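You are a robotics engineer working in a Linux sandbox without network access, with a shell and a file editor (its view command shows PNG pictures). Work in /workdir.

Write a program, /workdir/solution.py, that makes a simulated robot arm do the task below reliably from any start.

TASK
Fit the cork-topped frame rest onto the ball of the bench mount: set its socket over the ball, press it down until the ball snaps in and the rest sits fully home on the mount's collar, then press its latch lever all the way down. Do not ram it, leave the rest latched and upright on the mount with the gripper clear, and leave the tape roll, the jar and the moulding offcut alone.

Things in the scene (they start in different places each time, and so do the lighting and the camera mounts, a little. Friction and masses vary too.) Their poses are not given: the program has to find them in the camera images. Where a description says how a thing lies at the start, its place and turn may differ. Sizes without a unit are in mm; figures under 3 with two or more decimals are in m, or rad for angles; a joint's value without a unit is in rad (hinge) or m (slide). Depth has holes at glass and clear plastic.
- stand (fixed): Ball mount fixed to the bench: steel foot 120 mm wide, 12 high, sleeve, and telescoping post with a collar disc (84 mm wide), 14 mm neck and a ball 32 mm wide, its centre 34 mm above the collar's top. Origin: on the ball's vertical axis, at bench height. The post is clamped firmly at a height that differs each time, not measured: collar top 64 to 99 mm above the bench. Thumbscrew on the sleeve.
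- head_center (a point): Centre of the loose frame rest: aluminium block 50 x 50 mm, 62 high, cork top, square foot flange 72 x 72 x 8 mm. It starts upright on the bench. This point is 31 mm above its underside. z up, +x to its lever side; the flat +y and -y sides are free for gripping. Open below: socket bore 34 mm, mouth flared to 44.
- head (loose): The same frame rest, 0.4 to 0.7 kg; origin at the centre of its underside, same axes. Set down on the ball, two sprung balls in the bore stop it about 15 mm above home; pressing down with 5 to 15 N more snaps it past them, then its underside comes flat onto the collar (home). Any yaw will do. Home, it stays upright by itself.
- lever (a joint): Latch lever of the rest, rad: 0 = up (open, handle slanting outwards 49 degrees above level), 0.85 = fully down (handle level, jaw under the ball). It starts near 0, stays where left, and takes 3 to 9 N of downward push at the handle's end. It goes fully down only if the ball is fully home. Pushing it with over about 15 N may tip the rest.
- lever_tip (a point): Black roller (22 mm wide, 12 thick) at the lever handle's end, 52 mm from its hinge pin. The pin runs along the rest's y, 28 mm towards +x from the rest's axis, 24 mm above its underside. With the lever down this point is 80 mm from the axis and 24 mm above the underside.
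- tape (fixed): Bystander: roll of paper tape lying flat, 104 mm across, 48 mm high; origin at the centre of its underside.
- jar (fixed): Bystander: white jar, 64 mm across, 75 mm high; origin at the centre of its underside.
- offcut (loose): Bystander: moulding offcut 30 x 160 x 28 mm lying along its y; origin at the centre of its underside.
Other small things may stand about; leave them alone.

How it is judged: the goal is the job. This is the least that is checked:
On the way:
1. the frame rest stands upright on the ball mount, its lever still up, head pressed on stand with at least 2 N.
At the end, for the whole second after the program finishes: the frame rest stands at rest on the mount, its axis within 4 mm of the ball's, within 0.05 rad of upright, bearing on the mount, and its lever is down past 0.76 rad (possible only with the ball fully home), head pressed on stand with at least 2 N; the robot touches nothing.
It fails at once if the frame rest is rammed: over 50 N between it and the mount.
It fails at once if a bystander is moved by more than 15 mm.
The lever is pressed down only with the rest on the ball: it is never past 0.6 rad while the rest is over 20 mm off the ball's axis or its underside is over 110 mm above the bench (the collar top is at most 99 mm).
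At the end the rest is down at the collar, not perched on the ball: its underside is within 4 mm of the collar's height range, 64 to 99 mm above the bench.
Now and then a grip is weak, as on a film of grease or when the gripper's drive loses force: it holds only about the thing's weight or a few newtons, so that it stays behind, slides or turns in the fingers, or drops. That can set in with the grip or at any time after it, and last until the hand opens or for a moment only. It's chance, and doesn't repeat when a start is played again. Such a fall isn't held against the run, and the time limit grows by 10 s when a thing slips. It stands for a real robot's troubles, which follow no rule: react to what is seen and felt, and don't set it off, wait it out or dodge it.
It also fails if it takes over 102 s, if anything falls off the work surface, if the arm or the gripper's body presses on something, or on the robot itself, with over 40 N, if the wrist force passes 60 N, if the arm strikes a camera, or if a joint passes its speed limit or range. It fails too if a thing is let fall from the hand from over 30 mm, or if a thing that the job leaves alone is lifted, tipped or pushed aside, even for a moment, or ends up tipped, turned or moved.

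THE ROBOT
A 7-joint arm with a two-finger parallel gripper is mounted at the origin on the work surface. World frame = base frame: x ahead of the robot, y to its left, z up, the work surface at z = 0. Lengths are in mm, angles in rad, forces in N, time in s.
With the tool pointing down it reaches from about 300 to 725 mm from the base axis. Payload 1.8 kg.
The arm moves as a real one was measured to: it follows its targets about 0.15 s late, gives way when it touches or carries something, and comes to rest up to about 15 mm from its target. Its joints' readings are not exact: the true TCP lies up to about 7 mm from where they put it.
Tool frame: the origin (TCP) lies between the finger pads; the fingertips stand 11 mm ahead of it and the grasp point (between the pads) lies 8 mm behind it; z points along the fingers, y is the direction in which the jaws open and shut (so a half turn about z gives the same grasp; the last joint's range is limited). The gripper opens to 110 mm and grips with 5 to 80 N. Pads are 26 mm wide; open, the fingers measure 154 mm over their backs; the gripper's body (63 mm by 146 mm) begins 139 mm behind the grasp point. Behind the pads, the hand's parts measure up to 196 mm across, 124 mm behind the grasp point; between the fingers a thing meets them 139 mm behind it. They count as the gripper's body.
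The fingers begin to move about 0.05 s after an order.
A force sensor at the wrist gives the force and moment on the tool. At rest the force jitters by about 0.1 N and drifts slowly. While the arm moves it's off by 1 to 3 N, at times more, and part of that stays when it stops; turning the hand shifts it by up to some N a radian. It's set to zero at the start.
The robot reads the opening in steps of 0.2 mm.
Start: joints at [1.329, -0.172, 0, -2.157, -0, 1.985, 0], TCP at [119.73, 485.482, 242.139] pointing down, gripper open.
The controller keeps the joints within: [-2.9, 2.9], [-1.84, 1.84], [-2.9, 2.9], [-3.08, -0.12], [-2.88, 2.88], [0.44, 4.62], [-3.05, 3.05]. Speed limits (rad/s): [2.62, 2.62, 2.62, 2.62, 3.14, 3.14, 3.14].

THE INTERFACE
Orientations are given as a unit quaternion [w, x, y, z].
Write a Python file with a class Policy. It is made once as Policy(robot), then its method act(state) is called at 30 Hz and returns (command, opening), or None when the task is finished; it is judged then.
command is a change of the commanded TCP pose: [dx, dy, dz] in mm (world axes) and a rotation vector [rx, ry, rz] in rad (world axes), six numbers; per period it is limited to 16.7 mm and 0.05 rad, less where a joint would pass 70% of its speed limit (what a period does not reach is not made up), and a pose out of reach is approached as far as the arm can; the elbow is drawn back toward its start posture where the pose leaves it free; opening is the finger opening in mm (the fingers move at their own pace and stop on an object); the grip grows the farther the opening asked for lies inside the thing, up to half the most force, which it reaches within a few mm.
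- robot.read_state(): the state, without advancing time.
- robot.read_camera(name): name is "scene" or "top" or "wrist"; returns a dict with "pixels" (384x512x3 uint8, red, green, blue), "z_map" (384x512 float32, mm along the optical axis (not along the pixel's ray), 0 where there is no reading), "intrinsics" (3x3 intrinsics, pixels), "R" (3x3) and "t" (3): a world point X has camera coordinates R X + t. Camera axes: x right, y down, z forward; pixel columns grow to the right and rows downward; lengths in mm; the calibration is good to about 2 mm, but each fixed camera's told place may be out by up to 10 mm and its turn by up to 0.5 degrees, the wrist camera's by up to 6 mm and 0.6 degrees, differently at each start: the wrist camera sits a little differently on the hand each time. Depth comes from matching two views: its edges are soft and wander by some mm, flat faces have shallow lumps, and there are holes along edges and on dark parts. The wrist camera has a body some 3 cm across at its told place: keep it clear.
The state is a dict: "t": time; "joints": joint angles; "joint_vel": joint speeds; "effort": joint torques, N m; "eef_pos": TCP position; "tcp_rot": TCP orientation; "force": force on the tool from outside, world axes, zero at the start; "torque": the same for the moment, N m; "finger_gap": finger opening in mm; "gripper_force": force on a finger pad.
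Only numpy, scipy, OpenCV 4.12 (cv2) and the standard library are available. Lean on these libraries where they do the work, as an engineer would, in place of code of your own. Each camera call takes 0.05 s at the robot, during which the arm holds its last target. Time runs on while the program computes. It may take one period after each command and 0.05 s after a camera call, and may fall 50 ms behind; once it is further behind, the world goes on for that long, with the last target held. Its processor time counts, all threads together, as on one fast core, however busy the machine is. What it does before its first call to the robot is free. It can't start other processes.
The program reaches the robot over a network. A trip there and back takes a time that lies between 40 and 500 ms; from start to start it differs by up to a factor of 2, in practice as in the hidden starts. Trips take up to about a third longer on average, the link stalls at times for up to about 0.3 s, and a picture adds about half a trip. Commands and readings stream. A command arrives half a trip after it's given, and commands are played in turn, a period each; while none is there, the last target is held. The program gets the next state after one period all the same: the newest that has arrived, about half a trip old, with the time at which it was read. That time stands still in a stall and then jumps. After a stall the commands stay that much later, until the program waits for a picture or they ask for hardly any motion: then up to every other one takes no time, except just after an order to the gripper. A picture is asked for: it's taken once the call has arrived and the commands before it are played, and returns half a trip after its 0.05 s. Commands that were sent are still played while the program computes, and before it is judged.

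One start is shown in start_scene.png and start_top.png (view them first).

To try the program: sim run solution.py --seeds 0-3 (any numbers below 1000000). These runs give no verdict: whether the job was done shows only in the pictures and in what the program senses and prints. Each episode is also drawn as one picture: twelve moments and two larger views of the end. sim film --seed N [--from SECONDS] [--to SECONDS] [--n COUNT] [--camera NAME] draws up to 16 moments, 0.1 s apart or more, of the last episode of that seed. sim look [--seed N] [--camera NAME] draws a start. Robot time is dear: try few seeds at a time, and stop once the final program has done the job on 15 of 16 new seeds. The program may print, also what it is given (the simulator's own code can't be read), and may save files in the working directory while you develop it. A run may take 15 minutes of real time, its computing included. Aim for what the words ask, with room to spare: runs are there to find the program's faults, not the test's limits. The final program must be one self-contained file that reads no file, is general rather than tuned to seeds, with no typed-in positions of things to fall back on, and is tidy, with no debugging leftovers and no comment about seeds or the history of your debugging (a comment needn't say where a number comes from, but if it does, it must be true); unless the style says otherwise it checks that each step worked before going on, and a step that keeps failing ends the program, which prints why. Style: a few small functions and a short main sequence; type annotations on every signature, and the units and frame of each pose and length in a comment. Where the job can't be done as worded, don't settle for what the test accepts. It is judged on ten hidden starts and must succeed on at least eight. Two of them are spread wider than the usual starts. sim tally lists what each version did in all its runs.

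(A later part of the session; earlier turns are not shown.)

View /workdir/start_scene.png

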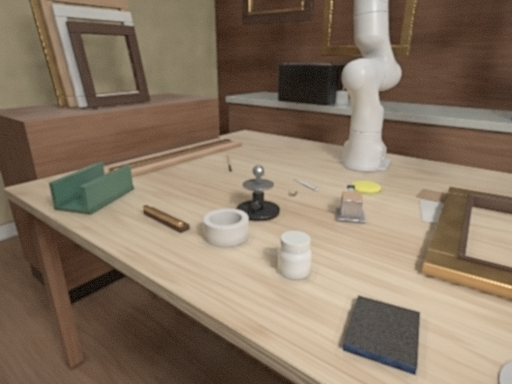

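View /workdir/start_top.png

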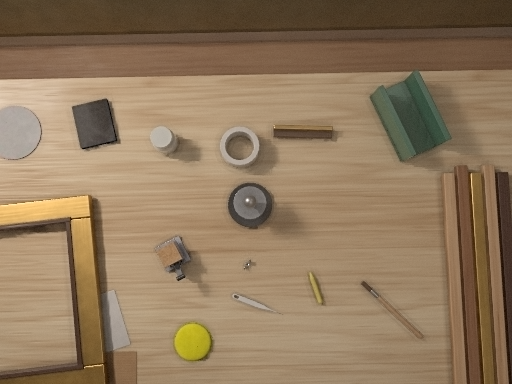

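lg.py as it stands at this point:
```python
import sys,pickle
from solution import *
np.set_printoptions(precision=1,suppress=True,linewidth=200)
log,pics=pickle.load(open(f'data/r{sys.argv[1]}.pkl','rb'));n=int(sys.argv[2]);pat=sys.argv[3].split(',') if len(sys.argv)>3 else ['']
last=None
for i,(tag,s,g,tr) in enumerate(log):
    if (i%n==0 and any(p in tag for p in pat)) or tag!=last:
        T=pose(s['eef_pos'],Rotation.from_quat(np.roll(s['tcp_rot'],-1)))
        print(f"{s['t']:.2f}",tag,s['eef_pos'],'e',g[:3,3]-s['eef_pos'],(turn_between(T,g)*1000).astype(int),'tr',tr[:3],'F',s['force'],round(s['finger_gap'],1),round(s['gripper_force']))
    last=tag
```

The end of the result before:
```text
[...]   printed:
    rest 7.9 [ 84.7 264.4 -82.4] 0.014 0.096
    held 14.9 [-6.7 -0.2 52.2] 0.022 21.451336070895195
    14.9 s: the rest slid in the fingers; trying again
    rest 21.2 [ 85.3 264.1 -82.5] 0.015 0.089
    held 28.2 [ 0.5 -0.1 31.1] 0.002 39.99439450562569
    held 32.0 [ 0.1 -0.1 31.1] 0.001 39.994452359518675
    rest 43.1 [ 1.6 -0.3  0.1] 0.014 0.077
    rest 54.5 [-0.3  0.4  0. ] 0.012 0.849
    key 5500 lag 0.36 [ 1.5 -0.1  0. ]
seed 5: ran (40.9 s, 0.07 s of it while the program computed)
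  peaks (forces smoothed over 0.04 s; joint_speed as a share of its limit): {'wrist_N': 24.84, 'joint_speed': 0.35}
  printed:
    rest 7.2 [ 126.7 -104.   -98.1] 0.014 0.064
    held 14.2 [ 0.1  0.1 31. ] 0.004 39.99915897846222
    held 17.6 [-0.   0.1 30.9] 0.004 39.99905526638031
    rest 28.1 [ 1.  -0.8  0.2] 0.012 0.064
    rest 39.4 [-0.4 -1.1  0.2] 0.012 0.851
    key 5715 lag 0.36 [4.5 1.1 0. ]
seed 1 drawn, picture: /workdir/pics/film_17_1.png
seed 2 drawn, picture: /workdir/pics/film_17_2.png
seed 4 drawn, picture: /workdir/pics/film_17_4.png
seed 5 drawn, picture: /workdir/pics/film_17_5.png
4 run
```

```bash
cd /workdir; python3 lg.py 5500 4 carry,put_back | head -50; echo; python3 lg.py 7827 8 pick,carry,seat,let_go,latch
```

View /workdir/pics/film_17_4.png

```text
0.00 measure_mount/reach/move [119.7 485.5 240.9] e [ 0.3 -0.  -0. ] [0 0 0] tr [0. 0. 0.] F [0. 0. 0.] 110.5 0
3.77 measure_mount/reach/wait [575.9 -93.2 190.1] e [  6.7 -41.6  -2.5] [  9 -14  19] tr [0. 0. 0.] F [ 0.2 -0.   0.2] 110.5 0
4.23 measure_rest/rise/move [ 573.6 -136.4  187. ] e [9.  1.6 0.9] [  4 -14  13] tr [0. 0. 0.] F [ 0.8 -0.5 -0.3] 110.5 0
5.22 measure_rest/reach/move [ 575.8 -132.5  186.2] e [ 7.  -2.1 13.8] [ -5 -12   7] tr [0. 0. 0.] F [ 0.4  0.1 -0.1] 110.5 0
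6.95 measure_rest/reach/wait [664.   89.6 198.7] e [ 6.4 34.2  1.3] [ -24   27 -150] tr [0. 0. 0.] F [1.3 2.3 1.4] 110.5 0
7.42 fit/pick/reach/move [671.9 129.1 198.1] e [-1.5 -5.3  1.6] [-21  20 -24] tr [0. 0. 0.] F [ 0.1  1.  -0.2] 110.5 0
8.97 fit/pick/reach/wait [670.7 126.8 124.8] e [  7.7  -1.  -31.9] [ -7 -26 -19] tr [0. 0. 0.] F [ 1.6  1.2 -0.5] 78.0 0
9.44 fit/pick/align [674.4 127.5  91. ] e [ 4.  -1.7  1.9] [ -7 -19 -17] tr [ 0.7 -0.3  0. ] F [0.  1.  0.7] 78.0 0
9.61 fit/pick/align/wait [674.9 127.6  91.1] e [ 3.5 -1.8  1.8] [ -8 -17 -17] tr [ 3.4 -1.5  0. ] F [0.1 0.5 0.3] 78.0 0
10.27 fit/pick/steady_force [679.6 126.4  91.9] e [-1.2 -0.6  1. ] [ 0 -2 -2] tr [ 3.4 -1.5  0. ] F [-0.3  1.1 -0.2] 78.0 0
10.93 fit/pick/move [679.7 126.3  91.9] e [-1.3 -0.5  1. ] [ 0 -2 -2] tr [ 3.4 -1.5  0. ] F [-0.3  1.  -0.1] 78.0 0
12.29 fit/pick/wait [676.9 125.6  44.7] e [  1.6   0.3 -13.2] [ 0 -3  1] tr [ 3.4 -1.5  0. ] F [-0.4  1.1 -0.7] 78.0 0
12.76 fit/pick/set_opening/wait [677.8 125.6  31.2] e [0.8 0.2 0.3] [ 0 -1  0] tr [ 3.4 -1.5  0. ] F [-0.2  1.   0.5] 78.0 0
13.43 fit/carry/reach/move [678.  125.7  31.2] e [0.5 0.1 0.6] [ 0 -1  0] tr [ 3.4 -1.4  0. ] F [-0.1  1.   0.5] 48.8 24
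13.49 fit/carry/reach/move [678.  125.7  31.2] e [0.5 0.1 2.7] [ 0 -1  0] tr [ 3.1 -1.3  0. ] F [-0.2  0.9  0.5] 49.0 22
13.62 fit/carry/reach/move [678.  125.7  31.2] e [ 0.4  0.1 10.8] [ 0 -1  0] tr [ 2.  -0.9  0. ] F [-0.3  0.9  0.6] 49.0 21
13.76 fit/carry/reach/move [678.  125.7  31.2] e [ 0.3  0.1 20.2] [ 0 -1  0] tr [ 0.8 -0.3  0. ] F [-0.2  0.9  0.7] 49.0 21
13.89 fit/carry/reach/move [678.  125.7  31.2] e [ 0.2  0.1 26. ] [ 0 -1 -1] tr [ 0. -0.  0.] F [-0.1  0.9  0.8] 49.0 21
13.95 fit/carry/reach/wait [678.  125.7  31.3] e [ 0.1  0.1 26.1] [ 0 -1 -1] tr [ 0. -0.  0.] F [-0.1  0.8 -1.8] 49.0 21
14.03 fit/carry/reach/wait [678.4 125.9  32.1] e [-0.2 -0.1 25.4] [ 0  0 -1] tr [ 0. -0.  0.] F [-1.3  0.8 -2.2] 49.0 21
14.15 fit/carry/reach/wait [680.6 127.3  37.7] e [-2.4 -1.5 19.8] [-4  7 -1] tr [ 0. -0.  0.] F [-0.4  1.8 -2.6] 49.0 21
14.28 fit/carry/reach/wait [682.8 128.9  47.4] e [-4.7 -3.  10.1] [-8 16 -2] tr [ 0. -0.  0.] F [-0.8  0.7 -2.5] 48.7 21
14.43 fit/put_back/steady_force [683.  129.   52.7] e [-4.8 -3.1  4.7] [-9 17 -1] tr [ 0. -0.  0.] F [-0.   0.9 -1.4] 48.4 21
14.99 fit/put_back/steady_force [683.  129.   52.8] e [-4.8 -3.1  4.7] [-9 17 -1] tr [ 0. -0.  0.] F [ 0.2  1.3 -1.2] 48.4 21
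15.07 fit/put_back/move [683.  129.   52.8] e [-4.8 -3.1  4.6] [-9 17 -1] tr [ 0. -0.  0.] F [ 0.3  1.2 -1.3] 48.4 21
15.12 fit/put_back/move [683.  129.   52.8] e [-4.8 -3.1  4.3] [-9 17 -1] tr [ 0. -0.  0.] F [ 0.2  1.2 -1.3] 48.4 21
15.27 fit/put_back/move [683.  129.   52.8] e [-4.8 -3.1  2.7] [-9 17 -1] tr [ 0. -0.  0.] F [ 0.2  1.2 -1.3] 48.4 21
15.39 fit/put_back/move [683.  129.   52.8] e [-4.8 -3.2  0.1] [-9 17 -1] tr [ 0. -0.  0.] F [ 0.4  1.1 -1.2] 48.4 21
15.53 fit/put_back/move [683.  129.   52.8] e [-4.8 -3.2 -3.2] [-9 17 -1] tr [ 0. -0.  0.] F [ 0.3  1.1 -1.2] 48.4 21
15.67 fit/put_back/move [683.  129.   52.8] e [-4.9 -3.2 -6.9] [-10  18  -1] tr [ 0. -0.  0.] F [ 0.4  1.2 -1.3] 48.4 21
15.79 fit/put_back/move [682.9 129.   52.7] e [ -4.9  -3.2 -10.9] [-10  18  -1] tr [ 0. -0.  0.] F [0.2 1.2 0.1] 48.4 21
15.93 fit/put_back/move [682.8 129.   52.4] e [ -4.8  -3.2 -14.6] [-10  17  -1] tr [ 0. -0.  0.] F [0.6 1.2 2.2] 48.4 21
16.07 fit/put_back/move [682.3 128.7  50.9] e [ -4.3  -2.9 -16.8] [-9 15 -1] tr [ 0. -0.  0.] F [0.4 0.8 2.5] 48.5 21
16.20 fit/put_back/move [680.8 127.6  46.9] e [ -2.8  -1.9 -15.9] [-8 10  0] tr [ 0. -0.  0.] F [0.5 0.7 1.9] 48.7 21
16.32 fit/put_back/move [679.2 126.4  42.5] e [ -1.2  -0.6 -13.8] [-5  4  0] tr [ 0. -0.  0.] F [ 1.4 -0.2  1.7] 48.8 21
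16.47 fit/put_back/move [677.6 125.3  38.5] e [  0.4   0.4 -11.1] [-3  0  0] tr [ 0. -0.  0.] F [ 1.2 -0.3  2.5] 49.0 21
16.56 fit/put_back/wait [676.9 124.8  36.4] e [ 1.1  0.9 -9.2] [-2 -3 -1] tr [ 0. -0.  0.] F [ 1.5 -0.9  2.1] 49.0 21
16.59 fit/put_back/wait [676.8 124.7  35.7] e [ 1.2  1.  -8.5] [-2 -3 -1] tr [ 0. -0.  0.] F [ 1.9 -1.2  1.9] 49.0 21
16.73 fit/put_back/wait [676.3 124.3  32.9] e [ 1.7  1.4 -5.7] [-1 -5 -1] tr [ 0. -0.  0.] F [ 1.4 -0.3  1.9] 49.0 21
16.87 fit/put_back/wait [676.1 124.2  30.9] e [ 1.9  1.5 -3.7] [ 0 -6 -1] tr [ 0. -0.  0.] F [ 1.2 -0.3  2.1] 49.0 21
16.93 fit/let_go/move [676.1 124.1  30.4] e [ 1.8  1.5 -3.1] [ 0 -6 -1] tr [ 0. -0.  0.] F [ 1.3 -0.6  2.2] 49.0 21
17.23 fit/let_go/wait [676.1 124.1  30.2] e [0.  0.  0.1] [0 0 0] tr [ 0. -0.  0.] F [ 0.9 -0.6  2. ] 49.0 21
17.36 fit/let_go/set_opening/wait [676.1 124.1  30.2] e [0.  0.  0.1] [0 0 0] tr [ 0. -0.  0.] F [ 0.9 -0.4  1.9] 49.0 21
18.03 fit/let_go/move [675.9 124.9  30.1] e [ 0.2 -0.8  0.6] [-1  0  0] tr [ 0. -0.  0.] F [-0.1  0.9  0.2] 78.0 0
18.97 measure_rest/rise/move [684.5 126.8  73.3] e [-8.8 -2.7 37.4] [-7 25  0] tr [ 0. -0.  0.] F [0.3 0.1 0.7] 78.0 0
19.97 measure_rest/reach/move [682.7 127.2 164.8] e [-6.9 -3.  35.2] [-9 24 -1] tr [ 0. -0.  0.] F [-0.3  0.3  0.1] 78.0 0
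20.27 measure_rest/reach/wait [681.4 127.1 194.9] e [-5.2 -3.   5.1] [-9 27 -1] tr [ 0. -0.  0.] F [0.6 0.9 0.8] 78.0 0
20.73 fit/pick/reach/move [679.5 126.4 197.5] e [-3.2 -2.2  2.2] [-8 20 -1] tr [ 0. -0.  0.] F [0.1 0.9 0. ] 78.0 0
22.28 fit/pick/reach/wait [673.3 126.6 124.9] e [  5.6  -0.8 -32.1] [ -6 -27   8] tr [ 0. -0.  0.] F [ 1.   0.5 -1.5] 78.0 0
22.75 fit/pick/align [675.  127.3  91.1] e [ 3.9 -1.5  1.8] [ -6 -19   7] tr [ 0.7 -0.3  0. ] F [-0.5  1.   0.8] 78.0 0

0.00 measure_mount/reach/move [119.7 485.5 240.9] e [ 0.2 -0.1 -0. ] [0 0 0] tr [0. 0. 0.] F [0. 0. 0.] 110.5 0
4.19 measure_mount/reach/wait [458.4 -70.4 193.3] e [ -3.6 -25.7  -0.6] [  -6  -30 -166] tr [0. 0. 0.] F [-1.5  0.7  0.7] 110.5 0
4.62 measure_rest/rise/move [451.8 -98.  191.4] e [3.1 1.9 1.5] [ -2 -30 -26] tr [0. 0. 0.] F [-1.   0.1  0.3] 110.5 0
5.38 measure_rest/reach/move [451.3 -99.  192. ] e [3.8 3.  8. ] [  8 -30 -19] tr [0. 0. 0.] F [-0.8  0.6 -0. ] 110.5 0
7.01 measure_rest/reach/wait [594.4  50.9 199. ] e [19.7 38.2  1. ] [  7  38 286] tr [0. 0. 0.] F [ 0.3 -0.1 -0.1] 110.5 0
7.44 fit/pick/reach/move [617.7  87.8 197.8] e [-3.5  1.3  1.9] [ 8 29 26] tr [0. 0. 0.] F [-0.5 -0.7  0.1] 110.5 0
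8.02 fit/pick/reach/move [617.4  87.7 198.1] e [-3.6  1.2 -4.9] [ 8 25  8] tr [0. 0. 0.] F [-1.  -0.6 -0.1] 110.5 0
8.28 fit/pick/reach/move [617.4  87.7 198.1] e [ -4.9   0.  -35.8] [  7  20 -16] tr [0. 0. 0.] F [-0.9 -0.4 -0. ] 88.9 0
8.55 fit/pick/reach/move [613.6  87.1 186.9] e [ -2.6  -0.8 -62.9] [  7  -3 -47] tr [0. 0. 0.] F [0.5 0.2 0.6] 78.0 0
8.82 fit/pick/reach/move [607.6  85.7 147.9] e [  2.3  -0.3 -50. ] [  8 -27 -65] tr [0. 0. 0.] F [-0.5 -1.3  0.2] 78.0 0
8.95 fit/pick/reach/wait [606.7  85.2 128.2] e [  3.   -0.  -32.8] [  8 -26 -56] tr [0. 0. 0.] F [-1.8 -0.5 -0.8] 78.0 0
9.08 fit/pick/reach/wait [605.9  85.1 111.9] e [  3.8   0.1 -16.5] [  8 -23 -43] tr [0. 0. 0.] F [-0.6 -0.8 -0.6] 78.0 0
9.35 fit/pick/reach/wait [605.6  84.9  93.9] e [4.2 0.4 1.5] [  7 -19 -26] tr [0. 0. 0.] F [-0.5 -0.2 -0.3] 78.0 0
9.38 fit/pick/align [605.7  84.9  93.7] e [4.  0.4 1.7] [  7 -18 -26] tr [0.7 0.1 0. ] F [-1.  -0.4 -0.2] 78.0 0
9.55 fit/pick/align/wait [606.6  85.   94. ] e [3.1 0.2 1.4] [  7 -16 -24] tr [3.4 0.3 0. ] F [-1.  -0.4  0.1] 78.0 0
9.61 fit/pick/align/wait [606.7  85.   94. ] e [3.1 0.2 1.4] [  7 -15 -24] tr [3.4 0.3 0. ] F [-1.  -0.4  0.2] 78.0 0
9.88 fit/pick/align/wait [609.   84.9  94.5] e [0.7 0.3 0.9] [  6  -9 -15] tr [3.4 0.3 0. ] F [-1.  -0.3 -0.4] 78.0 0
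10.15 fit/pick/align/wait [611.3  84.4  94.6] e [-1.6  0.8  0.8] [ 4 -1 -4] tr [3.4 0.3 0. ] F [-1.  -0.4 -0.2] 78.0 0
10.18 fit/pick/steady_force [611.3  84.4  94.6] e [-1.6  0.8  0.8] [ 4 -1 -3] tr [3.4 0.3 0. ] F [-1.1 -0.6 -0.2] 78.0 0
10.82 fit/pick/move [611.3  84.4  94.6] e [-1.6  0.8  0.7] [ 4 -1 -2] tr [3.4 0.3 0. ] F [-0.9 -0.4 -0.2] 78.0 0
10.86 fit/pick/move [611.3  84.4  94.6] e [-1.6  0.8  0.4] [ 4 -1 -2] tr [3.4 0.3 0. ] F [-1.  -0.4 -0.1] 78.0 0
11.12 fit/pick/move [611.3  84.4  94.6] e [-1.6  0.8 -8.3] [ 5 -1 -2] tr [3.4 0.3 0. ] F [-1.  -0.4 -0.2] 78.0 0
11.39 fit/pick/move [610.8  84.2  93.3] e [ -1.1   1.1 -22.9] [ 6  0 -3] tr [3.4 0.3 0. ] F [-1.1 -0.9  0.1] 78.0 0
11.66 fit/pick/move [608.5  83.6  83.5] e [  1.2   1.7 -30.7] [ 8  0 -3] tr [3.4 0.3 0. ] F [-0.8 -0.   0.1] 78.0 0
11.93 fit/pick/move [608.4  83.2  65.2] e [  1.3   2.2 -26.2] [ 9  0 -3] tr [3.4 0.3 0. ] F [-0.7 -0.4  0.5] 78.0 0
12.19 fit/pick/wait [608.8  82.8  47.9] e [  0.9   2.6 -13.7] [ 9  0 -3] tr [3.4 0.3 0. ] F [-0.2 -0.8  0.3] 78.0 0
12.46 fit/pick/wait [609.3  82.5  36.3] e [ 0.4  2.8 -2.1] [10  0 -3] tr [3.4 0.3 0. ] F [-0.5 -0.8 -0. ] 78.0 0
12.62 fit/pick/set_opening/wait [609.7  82.5  34.2] e [0.  2.9 0. ] [ 9  0 -3] tr [3.4 0.3 0. ] F [-0.9 -0.6 -0.1] 78.0 0
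12.72 fit/pick/set_opening/wait [609.9  82.5  34.2] e [-0.2  2.8 -0. ] [ 9  1 -3] tr [3.4 0.3 0. ] F [-0.7 -0.6  0.2] 78.0 0
12.99 fit/pick/set_opening/wait [610.   82.5  34.3] e [-0.3  2.8 -0. ] [ 9  1 -3] tr [3.4 0.3 0. ] F [-0.9 -0.6  0.2] 68.9 0
13.26 fit/carry/reach/move [610.6  83.1  34.3] e [-0.9  2.3  0.2] [ 8  3 -1] tr [3.3 0.3 0. ] F [-1.6 -0.   1.6] 48.2 40
13.53 fit/carry/reach/move [610.6  83.1  34.3] e [-1.1  2.3 15.4] [ 8  3 -1] tr [1.4 0.1 0. ] F [-1.5 -0.1  1.6] 48.2 40
13.79 fit/carry/reach/wait [610.7  83.1  34.5] e [-1.3  2.3 25.8] [ 8  3 -1] tr [0. 0. 0.] F [-1.2 -0.6 -2.2] 48.2 40
14.06 fit/carry/reach/wait [613.2  84.   40. ] e [-3.8  1.4 20.3] [ 6 12 -2] tr [0. 0. 0.] F [-0.6 -0.5 -7. ] 48.2 40
14.22 fit/carry/rise/move [614.3  84.8  48.7] e [-4.9  0.6 11.9] [ 5 16 -3] tr [0. 0. 0.] F [-1.1 -0.3 -6.1] 48.2 40
14.77 fit/carry/rise/move [612.9  84.6  49.9] e [-3.5  0.8 14.8] [ 5 13 -3] tr [0. 0. 0.] F [-0.6 -0.2 -6.7] 48.2 40
15.03 fit/carry/rise/move [612.9  84.6  49.9] e [-3.5  0.8 44.1] [ 5 13 -3] tr [0. 0. 0.] F [-0.7 -0.3 -6.7] 48.2 40
15.30 fit/carry/rise/move [613.8  84.7  55.8] e [-4.4  0.7 81.5] [ 5 14 -3] tr [0. 0. 0.] F [-1.4 -0.1 -7.9] 48.2 40
15.57 fit/carry/rise/move [616.6  85.1  94.3] e [-7.2  0.3 84.3] [ 4 17 -2] tr [0. 0. 0.] F [-1.1  0.2 -6.1] 48.2 40
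15.83 fit/carry/rise/move [615.1  84.9 141.9] e [-5.7  0.5 60. ] [ 4 18 -1] tr [0. 0. 0.] F [-1.2  0.2 -5.7] 48.2 40
15.93 fit/carry/move [614.7  84.9 157.7] e [-5.4  0.2 45.3] [ 4 18 -2] tr [0. 0. 0.] F [ 0.4  0.3 -5.9] 48.2 40
16.10 fit/carry/move [614.2  84.9 179.4] e [-9.7 -9.  23.6] [  4  17 -54] tr [0. 0. 0.] F [-1.6  0.6 -5.9] 48.2 40
16.37 fit/carry/move [613.3  84.6 193.5] e [-28.9 -43.5   9.5] [   7   16 -260] tr [0. 0. 0.] F [-0.5  0.  -6.1] 48.2 40
16.63 fit/carry/move [609.3  68.  191.6] e [-57.3 -72.8  11.4] [   9    5 -488] tr [0. 0. 0.] F [-0.8  1.7 -6.9] 48.2 40
16.90 fit/carry/move [585.7  23.1 191.4] e [-72.6 -71.5  11.7] [  10  -11 -587] tr [0. 0. 0.] F [-1.3 -1.2 -2.5] 48.2 40
17.17 fit/carry/move [544.9 -23.3 193.4] e [-68.3 -57.8   9.6] [   0  -26 -563] tr [0. 0. 0.] F [-3.4 -0.7 -6.2] 48.2 40
17.43 fit/carry/move [500.7 -62.6 193.8] e [-47.6 -36.1   9.2] [ -10  -38 -419] tr [0. 0. 0.] F [-1.3  0.1 -7.9] 48.2 40
17.60 fit/carry/wait [476.1 -80.9 194.2] e [-26.4 -20.1   8.8] [ -12  -43 -269] tr [0. 0. 0.] F [ 0.3 -0.4 -5.3] 48.2 40
17.70 fit/carry/wait [463.7 -88.8 194.5] e [-14.  -12.2   8.5] [ -12  -44 -182] tr [0. 0. 0.] F [-1.3 -1.  -7.3] 48.2 40
17.93 fit/carry/reach/move [445.4 -98.7 195.1] e [ 4.4 -2.3  7.7] [-14 -43 -50] tr [0. 0. 0.] F [-2.1 -0.7 -6.7] 48.2 40
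18.41 fit/carry/reach/move [444.4 -98.7 195.3] e [ 5.4 -2.4  6.7] [-11 -36 -20] tr [0. 0. 0.] F [-0.7  0.7 -6.2] 48.2 40
18.68 fit/carry/reach/move [444.3 -99.  195.3] e [ 5.1 -3.5 -8.7] [-14 -33  -5] tr [0. 0. 0.] F [-0.8  0.5 -6.5] 48.2 40
18.92 fit/carry/reach/wait [443.9 -99.  193.2] e [  5.3  -4.2 -14.1] [-15 -30   0] tr [0. 0. 0.] F [-0.7  0.7 -5.9] 48.2 40
18.95 fit/carry/reach/wait [443.6 -99.  191.9] e [  5.6  -4.2 -12.9] [-15 -30   0] tr [0. 0. 0.] F [-0.5  0.9 -6. ] 48.2 40
19.22 fit/carry/reach/wait [440.7 -98.9 176. ] e [ 8.5 -4.3  3. ] [-13 -31   1] tr [0. 0. 0.] F [-1.2  0.2 -7.1] 48.2 40
19.35 fit/carry/align [441.2 -99.2 172.1] e [ 8. -4.  7.] [-12 -32   1] tr [ 1.4 -0.7  0. ] F [-1.   0.2 -7.2] 48.2 40
19.48 fit/carry/align [441.9 -99.4 172.1] e [ 7.3 -3.8  7. ] [-11 -30   1] tr [ 6.8 -3.4  0. ] F [-0.8  0.4 -6.7] 48.2 40
19.51 fit/carry/align/wait [442.  -99.5 172.1] e [ 7.2 -3.7  7. ] [-11 -30   1] tr [ 6.8 -3.4  0. ] F [-0.8  0.4 -6.5] 48.2 40
19.75 fit/carry/align/wait [442.  -99.8 172.2] e [ 7.2 -3.4  6.9] [-10 -30   2] tr [ 6.8 -3.4  0. ] F [-1.1  0.4 -6.5] 48.2 40
20.02 fit/carry/align/wait [ 445.7 -101.3  172.7] e [ 3.5 -1.9  6.4] [ -6 -18   3] tr [ 6.8 -3.4  0. ] F [-1.6 -0.1 -6.2] 48.2 40
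20.14 fit/seat/steady_force [ 449.4 -102.7  172.6] e [-0.2 -0.5  6.4] [-3 -6  4] tr [ 6.8 -3.4  0. ] F [-0.6  0.4 -6.6] 48.2 40
20.28 fit/seat/steady_force [ 449.4 -102.9  172.3] e [-0.2 -0.3  6.8] [-2 -5  4] tr [ 6.8 -3.4  0. ] F [-1.4  0.4 -7. ] 48.2 40
20.35 fit/seat [ 449.3 -102.9  172.2] e [-0.1 -0.3  6.3] [-1 -5  4] tr [ 6.8 -3.4  0. ] F [-1.3  0.3 -6.8] 48.2 40
20.54 fit/seat [ 449.3 -103.   172.2] e [-0.1 -0.2  2.7] [ 0 -5  4] tr [ 6.8 -3.5  0. ] F [-1.1  0.4 -7. ] 48.2 40
20.82 fit/seat [ 449.2 -103.4  172.2] e [-0.   0.2 -2.2] [ 0 -6  4] tr [ 6.8 -3.5  0. ] F [-1.4  0.5 -6.7] 48.2 40
21.07 fit/seat [ 448.8 -103.5  170.4] e [ 0.4  0.3 -5.1] [ 1 -4  4] tr [ 6.8 -3.4  0. ] F [-0.8  0.9 -6.4] 48.2 40
21.35 fit/seat [ 447.8 -103.5  165.4] e [ 1.4  0.3 -5. ] [ 2 -3  4] tr [ 7.  -3.4  0. ] F [-1.2  0.6 -6.5] 48.2 40
21.62 fit/seat [ 447.9 -103.7  160.6] e [ 1.3  0.5 -5. ] [ 3 -1  4] tr [ 7.3 -3.3  0. ] F [-1.3  0.5 -6.7] 48.2 40
21.88 fit/seat [ 448.  -103.9  156. ] e [ 1.2  0.7 -5.1] [4 0 5] tr [ 7.6 -3.2  0. ] F [-0.5 -0.6 -6.1] 48.2 40
22.14 fit/seat [ 448.4 -103.7  151.5] e [ 0.8  0.5 -5.4] [5 0 3] tr [ 7.6 -3.2  0. ] F [-0.9  0.8 -5.6] 48.2 40
22.42 fit/seat [ 448.9 -103.4  146.7] e [ 0.3  0.2 -5.4] [6 0 2] tr [ 7.6 -3.2  0. ] F [-0.7  0.8 -6.1] 48.2 40
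22.68 fit/seat [ 448.5 -104.2  141.4] e [ 0.7  1.  -4.9] [6 0 4] tr [ 7.6 -3.2  0. ] F [-1.1  0.4 -6.4] 48.2 40
22.95 fit/seat [ 449.  -104.8  137.1] e [ 0.2  1.6 -5.5] [7 0 5] tr [ 7.6 -3.2  0. ] F [-1.4  0.2 -4.6] 48.2 40
23.22 fit/seat [ 448.9 -105.1  136.2] e [ 0.3  1.9 -9.4] [8 1 5] tr [ 7.6 -3.2  0. ] F [-2.   0.5 -0.2] 48.2 40
23.48 fit/seat [ 449.  -105.3  134.7] e [  0.2   2.1 -12.7] [9 4 5] tr [ 7.6 -3.2  0. ] F [-2.4  0.3  1.6] 48.2 40
23.75 fit/seat [ 449.2 -104.8  128.3] e [  0.    1.6 -11. ] [9 5 4] tr [ 7.6 -3.2  0. ] F [-0.3  2.1 -2.7] 48.2 40
24.02 fit/seat [ 449.8 -104.2  121.2] e [-0.6  1.  -8.7] [10  4  2] tr [ 7.6 -3.2  0. ] F [-1.5  1.5 -0.6] 48.2 40
24.24 fit/seat [ 449.8 -104.2  121. ] e [ -0.6   1.  -13.4] [10  4  2] tr [ 7.6 -3.2  0. ] F [-2.3  1.9  2.9] 48.2 40
24.55 fit/seat [ 449.8 -104.2  120.8] e [ -0.7   1.  -17.9] [10  5  2] tr [ 7.6 -3.2  0. ] F [-3.5  2.1  9.1] 48.2 40
24.81 fit/seat [ 449.9 -104.2  120.6] e [ -1.1   1.  -21.1] [10  5  2] tr [ 7.6 -3.2  0. ] F [-4.9  2.4 14.4] 48.2 40
25.08 fit/seat [ 449.9 -104.2  120.4] e [ -1.8   1.1 -22.6] [11  6  2] tr [ 7.6 -3.2  0. ] F [-6.1  2.6 19.8] 48.2 40
25.32 fit/let_go/move [ 449.9 -104.3  120.3] e [ -2.6   1.2 -22.5] [11  6  2] tr [ 7.5 -3.1  0. ] F [-7.2  2.9 23.3] 48.2 40
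25.35 fit/let_go/move [ 449.9 -104.3  120.3] e [ -2.5   1.1 -21.7] [10  6  2] tr [ 7.2 -3.   0. ] F [-7.3  2.9 23.7] 48.2 40
25.62 fit/let_go/move [ 449.9 -104.3  120.2] e [-0.6  0.3 -5.8] [3 1 0] tr [ 2.  -0.8  0. ] F [-7.7  3.1 26.3] 48.2 40
25.82 fit/let_go/wait [ 449.9 -104.3  120.2] e [0.1 0.  0.1] [0 0 0] tr [ 0. -0.  0.] F [-7.4  3.2 26.7] 48.2 40
25.88 fit/let_go/wait [ 449.8 -104.3  120.2] e [ 0.1 -0.   0.1] [0 0 0] tr [ 0. -0.  0.] F [-6.8  3.  25.3] 48.2 40
25.95 fit/let_go/set_opening/wait [ 449.9 -104.2  120.3] e [ 0. -0.  0.] [0 0 0] tr [ 0. -0.  0.] F [-6.4  2.8 22.8] 48.2 40
26.15 fit/let_go/set_opening/wait [ 450.1 -104.2  120.7] e [-0.2 -0.1 -0.4] [1 1 0] tr [ 0. -0.  0.] F [-5.   1.3 11.7] 48.2 40
26.42 fit/let_go/set_opening/wait [ 450.1 -104.1  120.8] e [-0.2 -0.2 -0.5] [1 1 0] tr [ 0. -0.  0.] F [-1.2  0.4 -0.1] 59.8 0
26.58 fit/let_go/move [ 450.1 -103.7  120.6] e [-0.2 -0.5  0.1] [ 1  1 -1] tr [ 0. -0.  0.] F [-1.  -0.  -0.1] 77.4 0
26.68 fit/let_go/move [ 450.1 -103.7  120.6] e [-0.2 -0.5  4.2] [ 1  1 -1] tr [ 0. -0.  0.] F [-1.1  0.   0.1] 77.9 0
26.95 fit/let_go/move [ 450.1 -103.8  120.6] e [-0.2  0.1 31.2] [ 1  1 -1] tr [ 0. -0.  0.] F [-1.2 -0.   0.1] 78.0 0
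27.21 fit/let_go/move [ 450.4 -103.8  120.9] e [-0.6  0.6 63.6] [ 1  1 -1] tr [ 0. -0.  0.] F [-0.9  0.  -1.2] 78.0 0
27.48 fit/let_go/move [ 457.  -105.1  142.5] e [-7.2  2.1 57.8] [ 5 14 -2] tr [ 0. -0.  0.] F [-0.8  0.2 -1.8] 78.0 0
27.52 measure_rest/reach/move [ 457.3 -105.1  148.6] e [-7.5  2.1 51.8] [ 5 15 -1] tr [ 0. -0.  0.] F [-0.4  0.7 -1. ] 78.0 0
27.82 measure_rest/reach/wait [ 455.6 -104.6  188.1] e [-5.7 -0.2 13.2] [24 20 -1] tr [ 0. -0.  0.] F [-1.5 -0.5 -0. ] 78.0 0
28.25 latch/move [ 452.7 -107.1  198. ] e [-2.7  2.6  3.3] [23 15  5] tr [ 0. -0.  0.] F [-0.4 -0.1 -0.2] 78.0 0
28.73 latch/move [ 452.3 -108.6  198.4] e [-2.1  4.8  2.9] [23 15  8] tr [ 0. -0.  0.] F [-0.8  0.4  0.1] 78.0 0
28.99 latch/move [ 452.3 -108.6  198.4] e [ 3.1 24.7  2.6] [22 12  4] tr [ 0. -0.  0.] F [-0.8  0.3  0. ] 78.0 0
29.25 latch/move [ 452.9 -105.9  198.4] e [ 8.2 50.6  2.1] [20  8 -3] tr [ 0. -0.  0.] F [-1.1 -1.   0.6] 4.7 0
29.52 latch/move [458.4 -78.5 198.3] e [ 5.  37.9  2. ] [ 16   7 -29] tr [ 0. -0.  0.] F [-0.1  0.9  0.4] 0.5 0
29.56 latch/reach/move [459.1 -74.4 198.3] e [ 4.3 33.8  1.7] [ 16   7 -30] tr [ 0. -0.  0.] F [-0.4  1.   0.6] 0.5 0
29.79 latch/reach/move [462.1 -51.9 198.1] e [ 1.2 11.3 -9.9] [ 18   7 -29] tr [ 0. -0.  0.] F [-1.4  0.4 -0.6] 0.5 0
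30.02 latch/reach/wait [462.8 -45.1 198. ] e [  0.6   4.5 -17.7] [ 18   7 -26] tr [ 0. -0.  0.] F [-1.4 -0.6  0.1] 0.5 0
30.06 latch/reach/wait [462.7 -45.1 197.7] e [  0.7   4.5 -17.4] [ 18   7 -26] tr [ 0. -0.  0.] F [-1.   0.4  0.4] 0.5 0
30.32 latch/reach/wait [457.9 -44.5 185.3] e [ 5.4  3.9 -5. ] [ 14 -18 -25] tr [ 0. -0.  0.] F [-0.8  0.  -0.1] 0.5 0
30.46 latch/align [457.4 -44.3 180. ] e [6.  3.7 0.4] [ 13 -25 -24] tr [1.  0.6 0. ] F [-1.2 -0.  -0.7] 0.5 0
30.59 latch/align [457.8 -44.3 179.5] e [5.6 3.7 0.8] [ 13 -24 -24] tr [5.1 3.1 0. ] F [-1.   0.3 -0.2] 0.5 0
30.62 latch/align/wait [457.8 -44.3 179.5] e [5.5 3.7 0.8] [ 13 -24 -24] tr [5.1 3.1 0. ] F [-1.2  0.3  0.3] 0.5 0
30.85 latch/align/wait [458.2 -44.2 179.6] e [5.2 3.6 0.7] [ 12 -23 -23] tr [5.1 3.1 0. ] F [-1.4  0.1 -0.2] 0.5 0
31.12 latch/align/wait [463.8 -42.4 180.7] e [-0.4  1.8 -0.4] [ 7 -6 -7] tr [5.1 3.1 0. ] F [-1.2  0.2 -0.2] 0.5 0
31.26 latch/steady_force [463.8 -42.3 180.5] e [-0.4  1.7 -0.2] [ 6 -6 -5] tr [5.1 3.1 0. ] F [-1.1  0.2 -0.2] 0.5 0
31.38 latch/steady_force [463.7 -42.3 180.4] e [-0.4  1.7 -0.1] [ 6 -5 -4] tr [5.1 3.1 0. ] F [-1.   0.2  0. ] 0.5 0
31.46 latch [463.8 -42.3 180.4] e [-0.4  1.7 -0.7] [ 6 -5 -4] tr [5.1 3.1 0. ] F [-1.1  0.3 -0.1] 0.5 0
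31.66 latch [463.8 -42.  180.5] e [-0.4  1.4 -3.9] [ 5 -5 -4] tr [5.1 3.1 0. ] F [-1.   0.3  0.2] 0.5 0
31.93 latch [463.7 -41.9 180. ] e [-0.3  1.2 -7.7] [ 4 -5 -4] tr [5.1 3.1 0. ] F [-1.   0.6  0.1] 0.5 0
32.19 latch [462.7 -41.6 176.3] e [ 1.2  3.1 -8.3] [ 4 -3 -4] tr [5.1 3.1 0. ] F [-0.8  0.8 -0.3] 0.5 0
32.46 latch [462.5 -41.4 172.5] e [ 2.3  6.7 -8.7] [ 3 -2 -3] tr [5.1 3.1 0. ] F [-1.5  0.5  0.1] 0.5 0
32.73 latch [463.4 -38.  168.1] e [ 2.1  6.3 -8.6] [ 3 -2 -4] tr [5.1 3.1 0. ] F [-1.4  0.5  0.3] 0.5 0
32.99 latch [464.1 -36.3 166.3] e [  1.9   7.  -11.1] [ 3 -1 -3] tr [5.1 3.1 0. ] F [-1.6 -0.7  1.8] 0.5 1
33.25 latch [464.9 -33.3 163.1] e [  1.6   6.  -12.1] [ 2  0 -3] tr [5.1 3.1 0. ] F [-1.5 -1.1  2.1] 0.5 1
33.52 latch [465.8 -30.1 158.9] e [  1.1   4.3 -12.2] [ 2  0 -3] tr [5.1 3.1 0. ] F [-2.   0.1  2.6] 0.5 1
33.79 latch [466.5 -27.5 154.9] e [  0.7   2.8 -12.5] [ 2  0 -4] tr [5.1 3.1 0. ] F [-1.8  0.8  3.1] 0.5 1
34.05 latch [467.2 -25.5 151. ] e [  0.2   1.5 -12.8] [ 2  1 -4] tr [5.1 3.1 0. ] F [-0.9  1.2  3.2] 0.5 1
34.33 latch [467.9 -23.8 146.7] e [ -0.4   0.2 -12.8] [ 1  2 -4] tr [5.1 3.1 0. ] F [-0.9  1.6  3.4] 0.5 1
34.59 latch [468.5 -22.6 142.4] e [ -1.   -0.9 -12.8] [ 1  3 -5] tr [5.1 3.1 0. ] F [-1.2  2.4  2.7] 0.5 1
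34.86 latch [468.8 -21.7 138.1] e [ -1.3  -1.8 -11.9] [ 0  3 -5] tr [5.1 3.1 0. ] F [-0.9  1.9  2.7] 0.5 1
35.12 latch [468.9 -21.5 133.9] e [-1.3 -2.  -9.6] [ 0  3 -4] tr [5.1 3.1 0. ] F [-0.9  2.2  1.9] 0.5 1
35.39 latch [468.9 -21.6 130.1] e [-1.3 -1.9 -6.7] [ 0  3 -4] tr [5.1 3.1 0. ] F [-1.   2.3  2.5] 0.5 1
35.66 latch [469.1 -21.4 128.5] e [-1.4 -2.1 -6. ] [ 0  3 -4] tr [5.1 3.1 0. ] F [-0.9  2.1  2.6] 0.5 1
35.92 latch [469.1 -21.4 128.2] e [-1.5 -2.2 -6.7] [-1  3 -4] tr [5.1 3.1 0. ] F [-0.7  1.9  3.2] 0.5 2
36.19 latch [469.2 -21.3 127.9] e [-1.5 -2.3 -7.3] [-1  4 -4] tr [5.1 3.1 0. ] F [-0.9  2.2  4. ] 0.5 2
36.46 latch [469.3 -21.2 127.6] e [-1.6 -2.3 -7.9] [-1  4 -4] tr [5.1 3.1 0. ] F [-1.2  2.   4.5] 0.5 2
36.73 latch [469.4 -21.2 127.2] e [-1.8 -2.4 -8.5] [-1  5 -4] tr [5.1 3.1 0. ] F [-1.4  2.   5. ] 0.5 2
36.99 latch [469.6 -21.1 126.8] e [-1.9 -2.5 -9. ] [-1  6 -4] tr [5.1 3.1 0. ] F [-1.2  2.3  5.5] 0.5 3
37.16 latch/move [469.7 -21.  126.6] e [-2.  -2.5 -8.9] [-1  6 -4] tr [5.1 3.1 0. ] F [-1.1  2.1  5.7] 0.5 3
37.26 latch/move [469.8 -21.  126.4] e [-2.1 -2.6 -4.7] [-2  6 -4] tr [4.8 3.  0. ] F [-1.1  2.4  5.9] 0.5 3
37.52 latch/move [469.9 -20.9 126. ] e [-2.3 -2.7 23.1] [-2  7 -4] tr [3.3 2.  0. ] F [-1.3  2.5  6.7] 0.5 3
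37.79 latch/move [470.3 -20.8 126.1] e [-2.6 -2.8 57.9] [-2  8 -4] tr [1.3 0.8 0. ] F [-1.2  2.5  5.2] 0.5 3
38.06 latch/move [476.7 -23.2 141.9] e [-9.  -0.4 64.3] [-1 26  0] tr [0.1 0.  0. ] F [-1.   0.4 -0.4] 0.5 0
38.16 measure_rest/reach/move [477.2 -23.3 155.7] e [-9.5 -0.6 51.6] [-1 26  0] tr [0. 0. 0.] F [-0.5  1.5 -1.2] 0.5 0
39.08 measure_rest/reach/wait [466.9 -57.1 204.5] e [-15.8 -44.8  -2.3] [ 2 20 18] tr [0. 0. 0.] F [-0.9  0.6 -0.6] 78.0 0
39.52  [ 456.6 -100.4  202. ] e [-5.6 -1.5  0.2] [ 0 13 18] tr [0. 0. 0.] F [-1.2 -0.1 -0.3] 78.0 0
```

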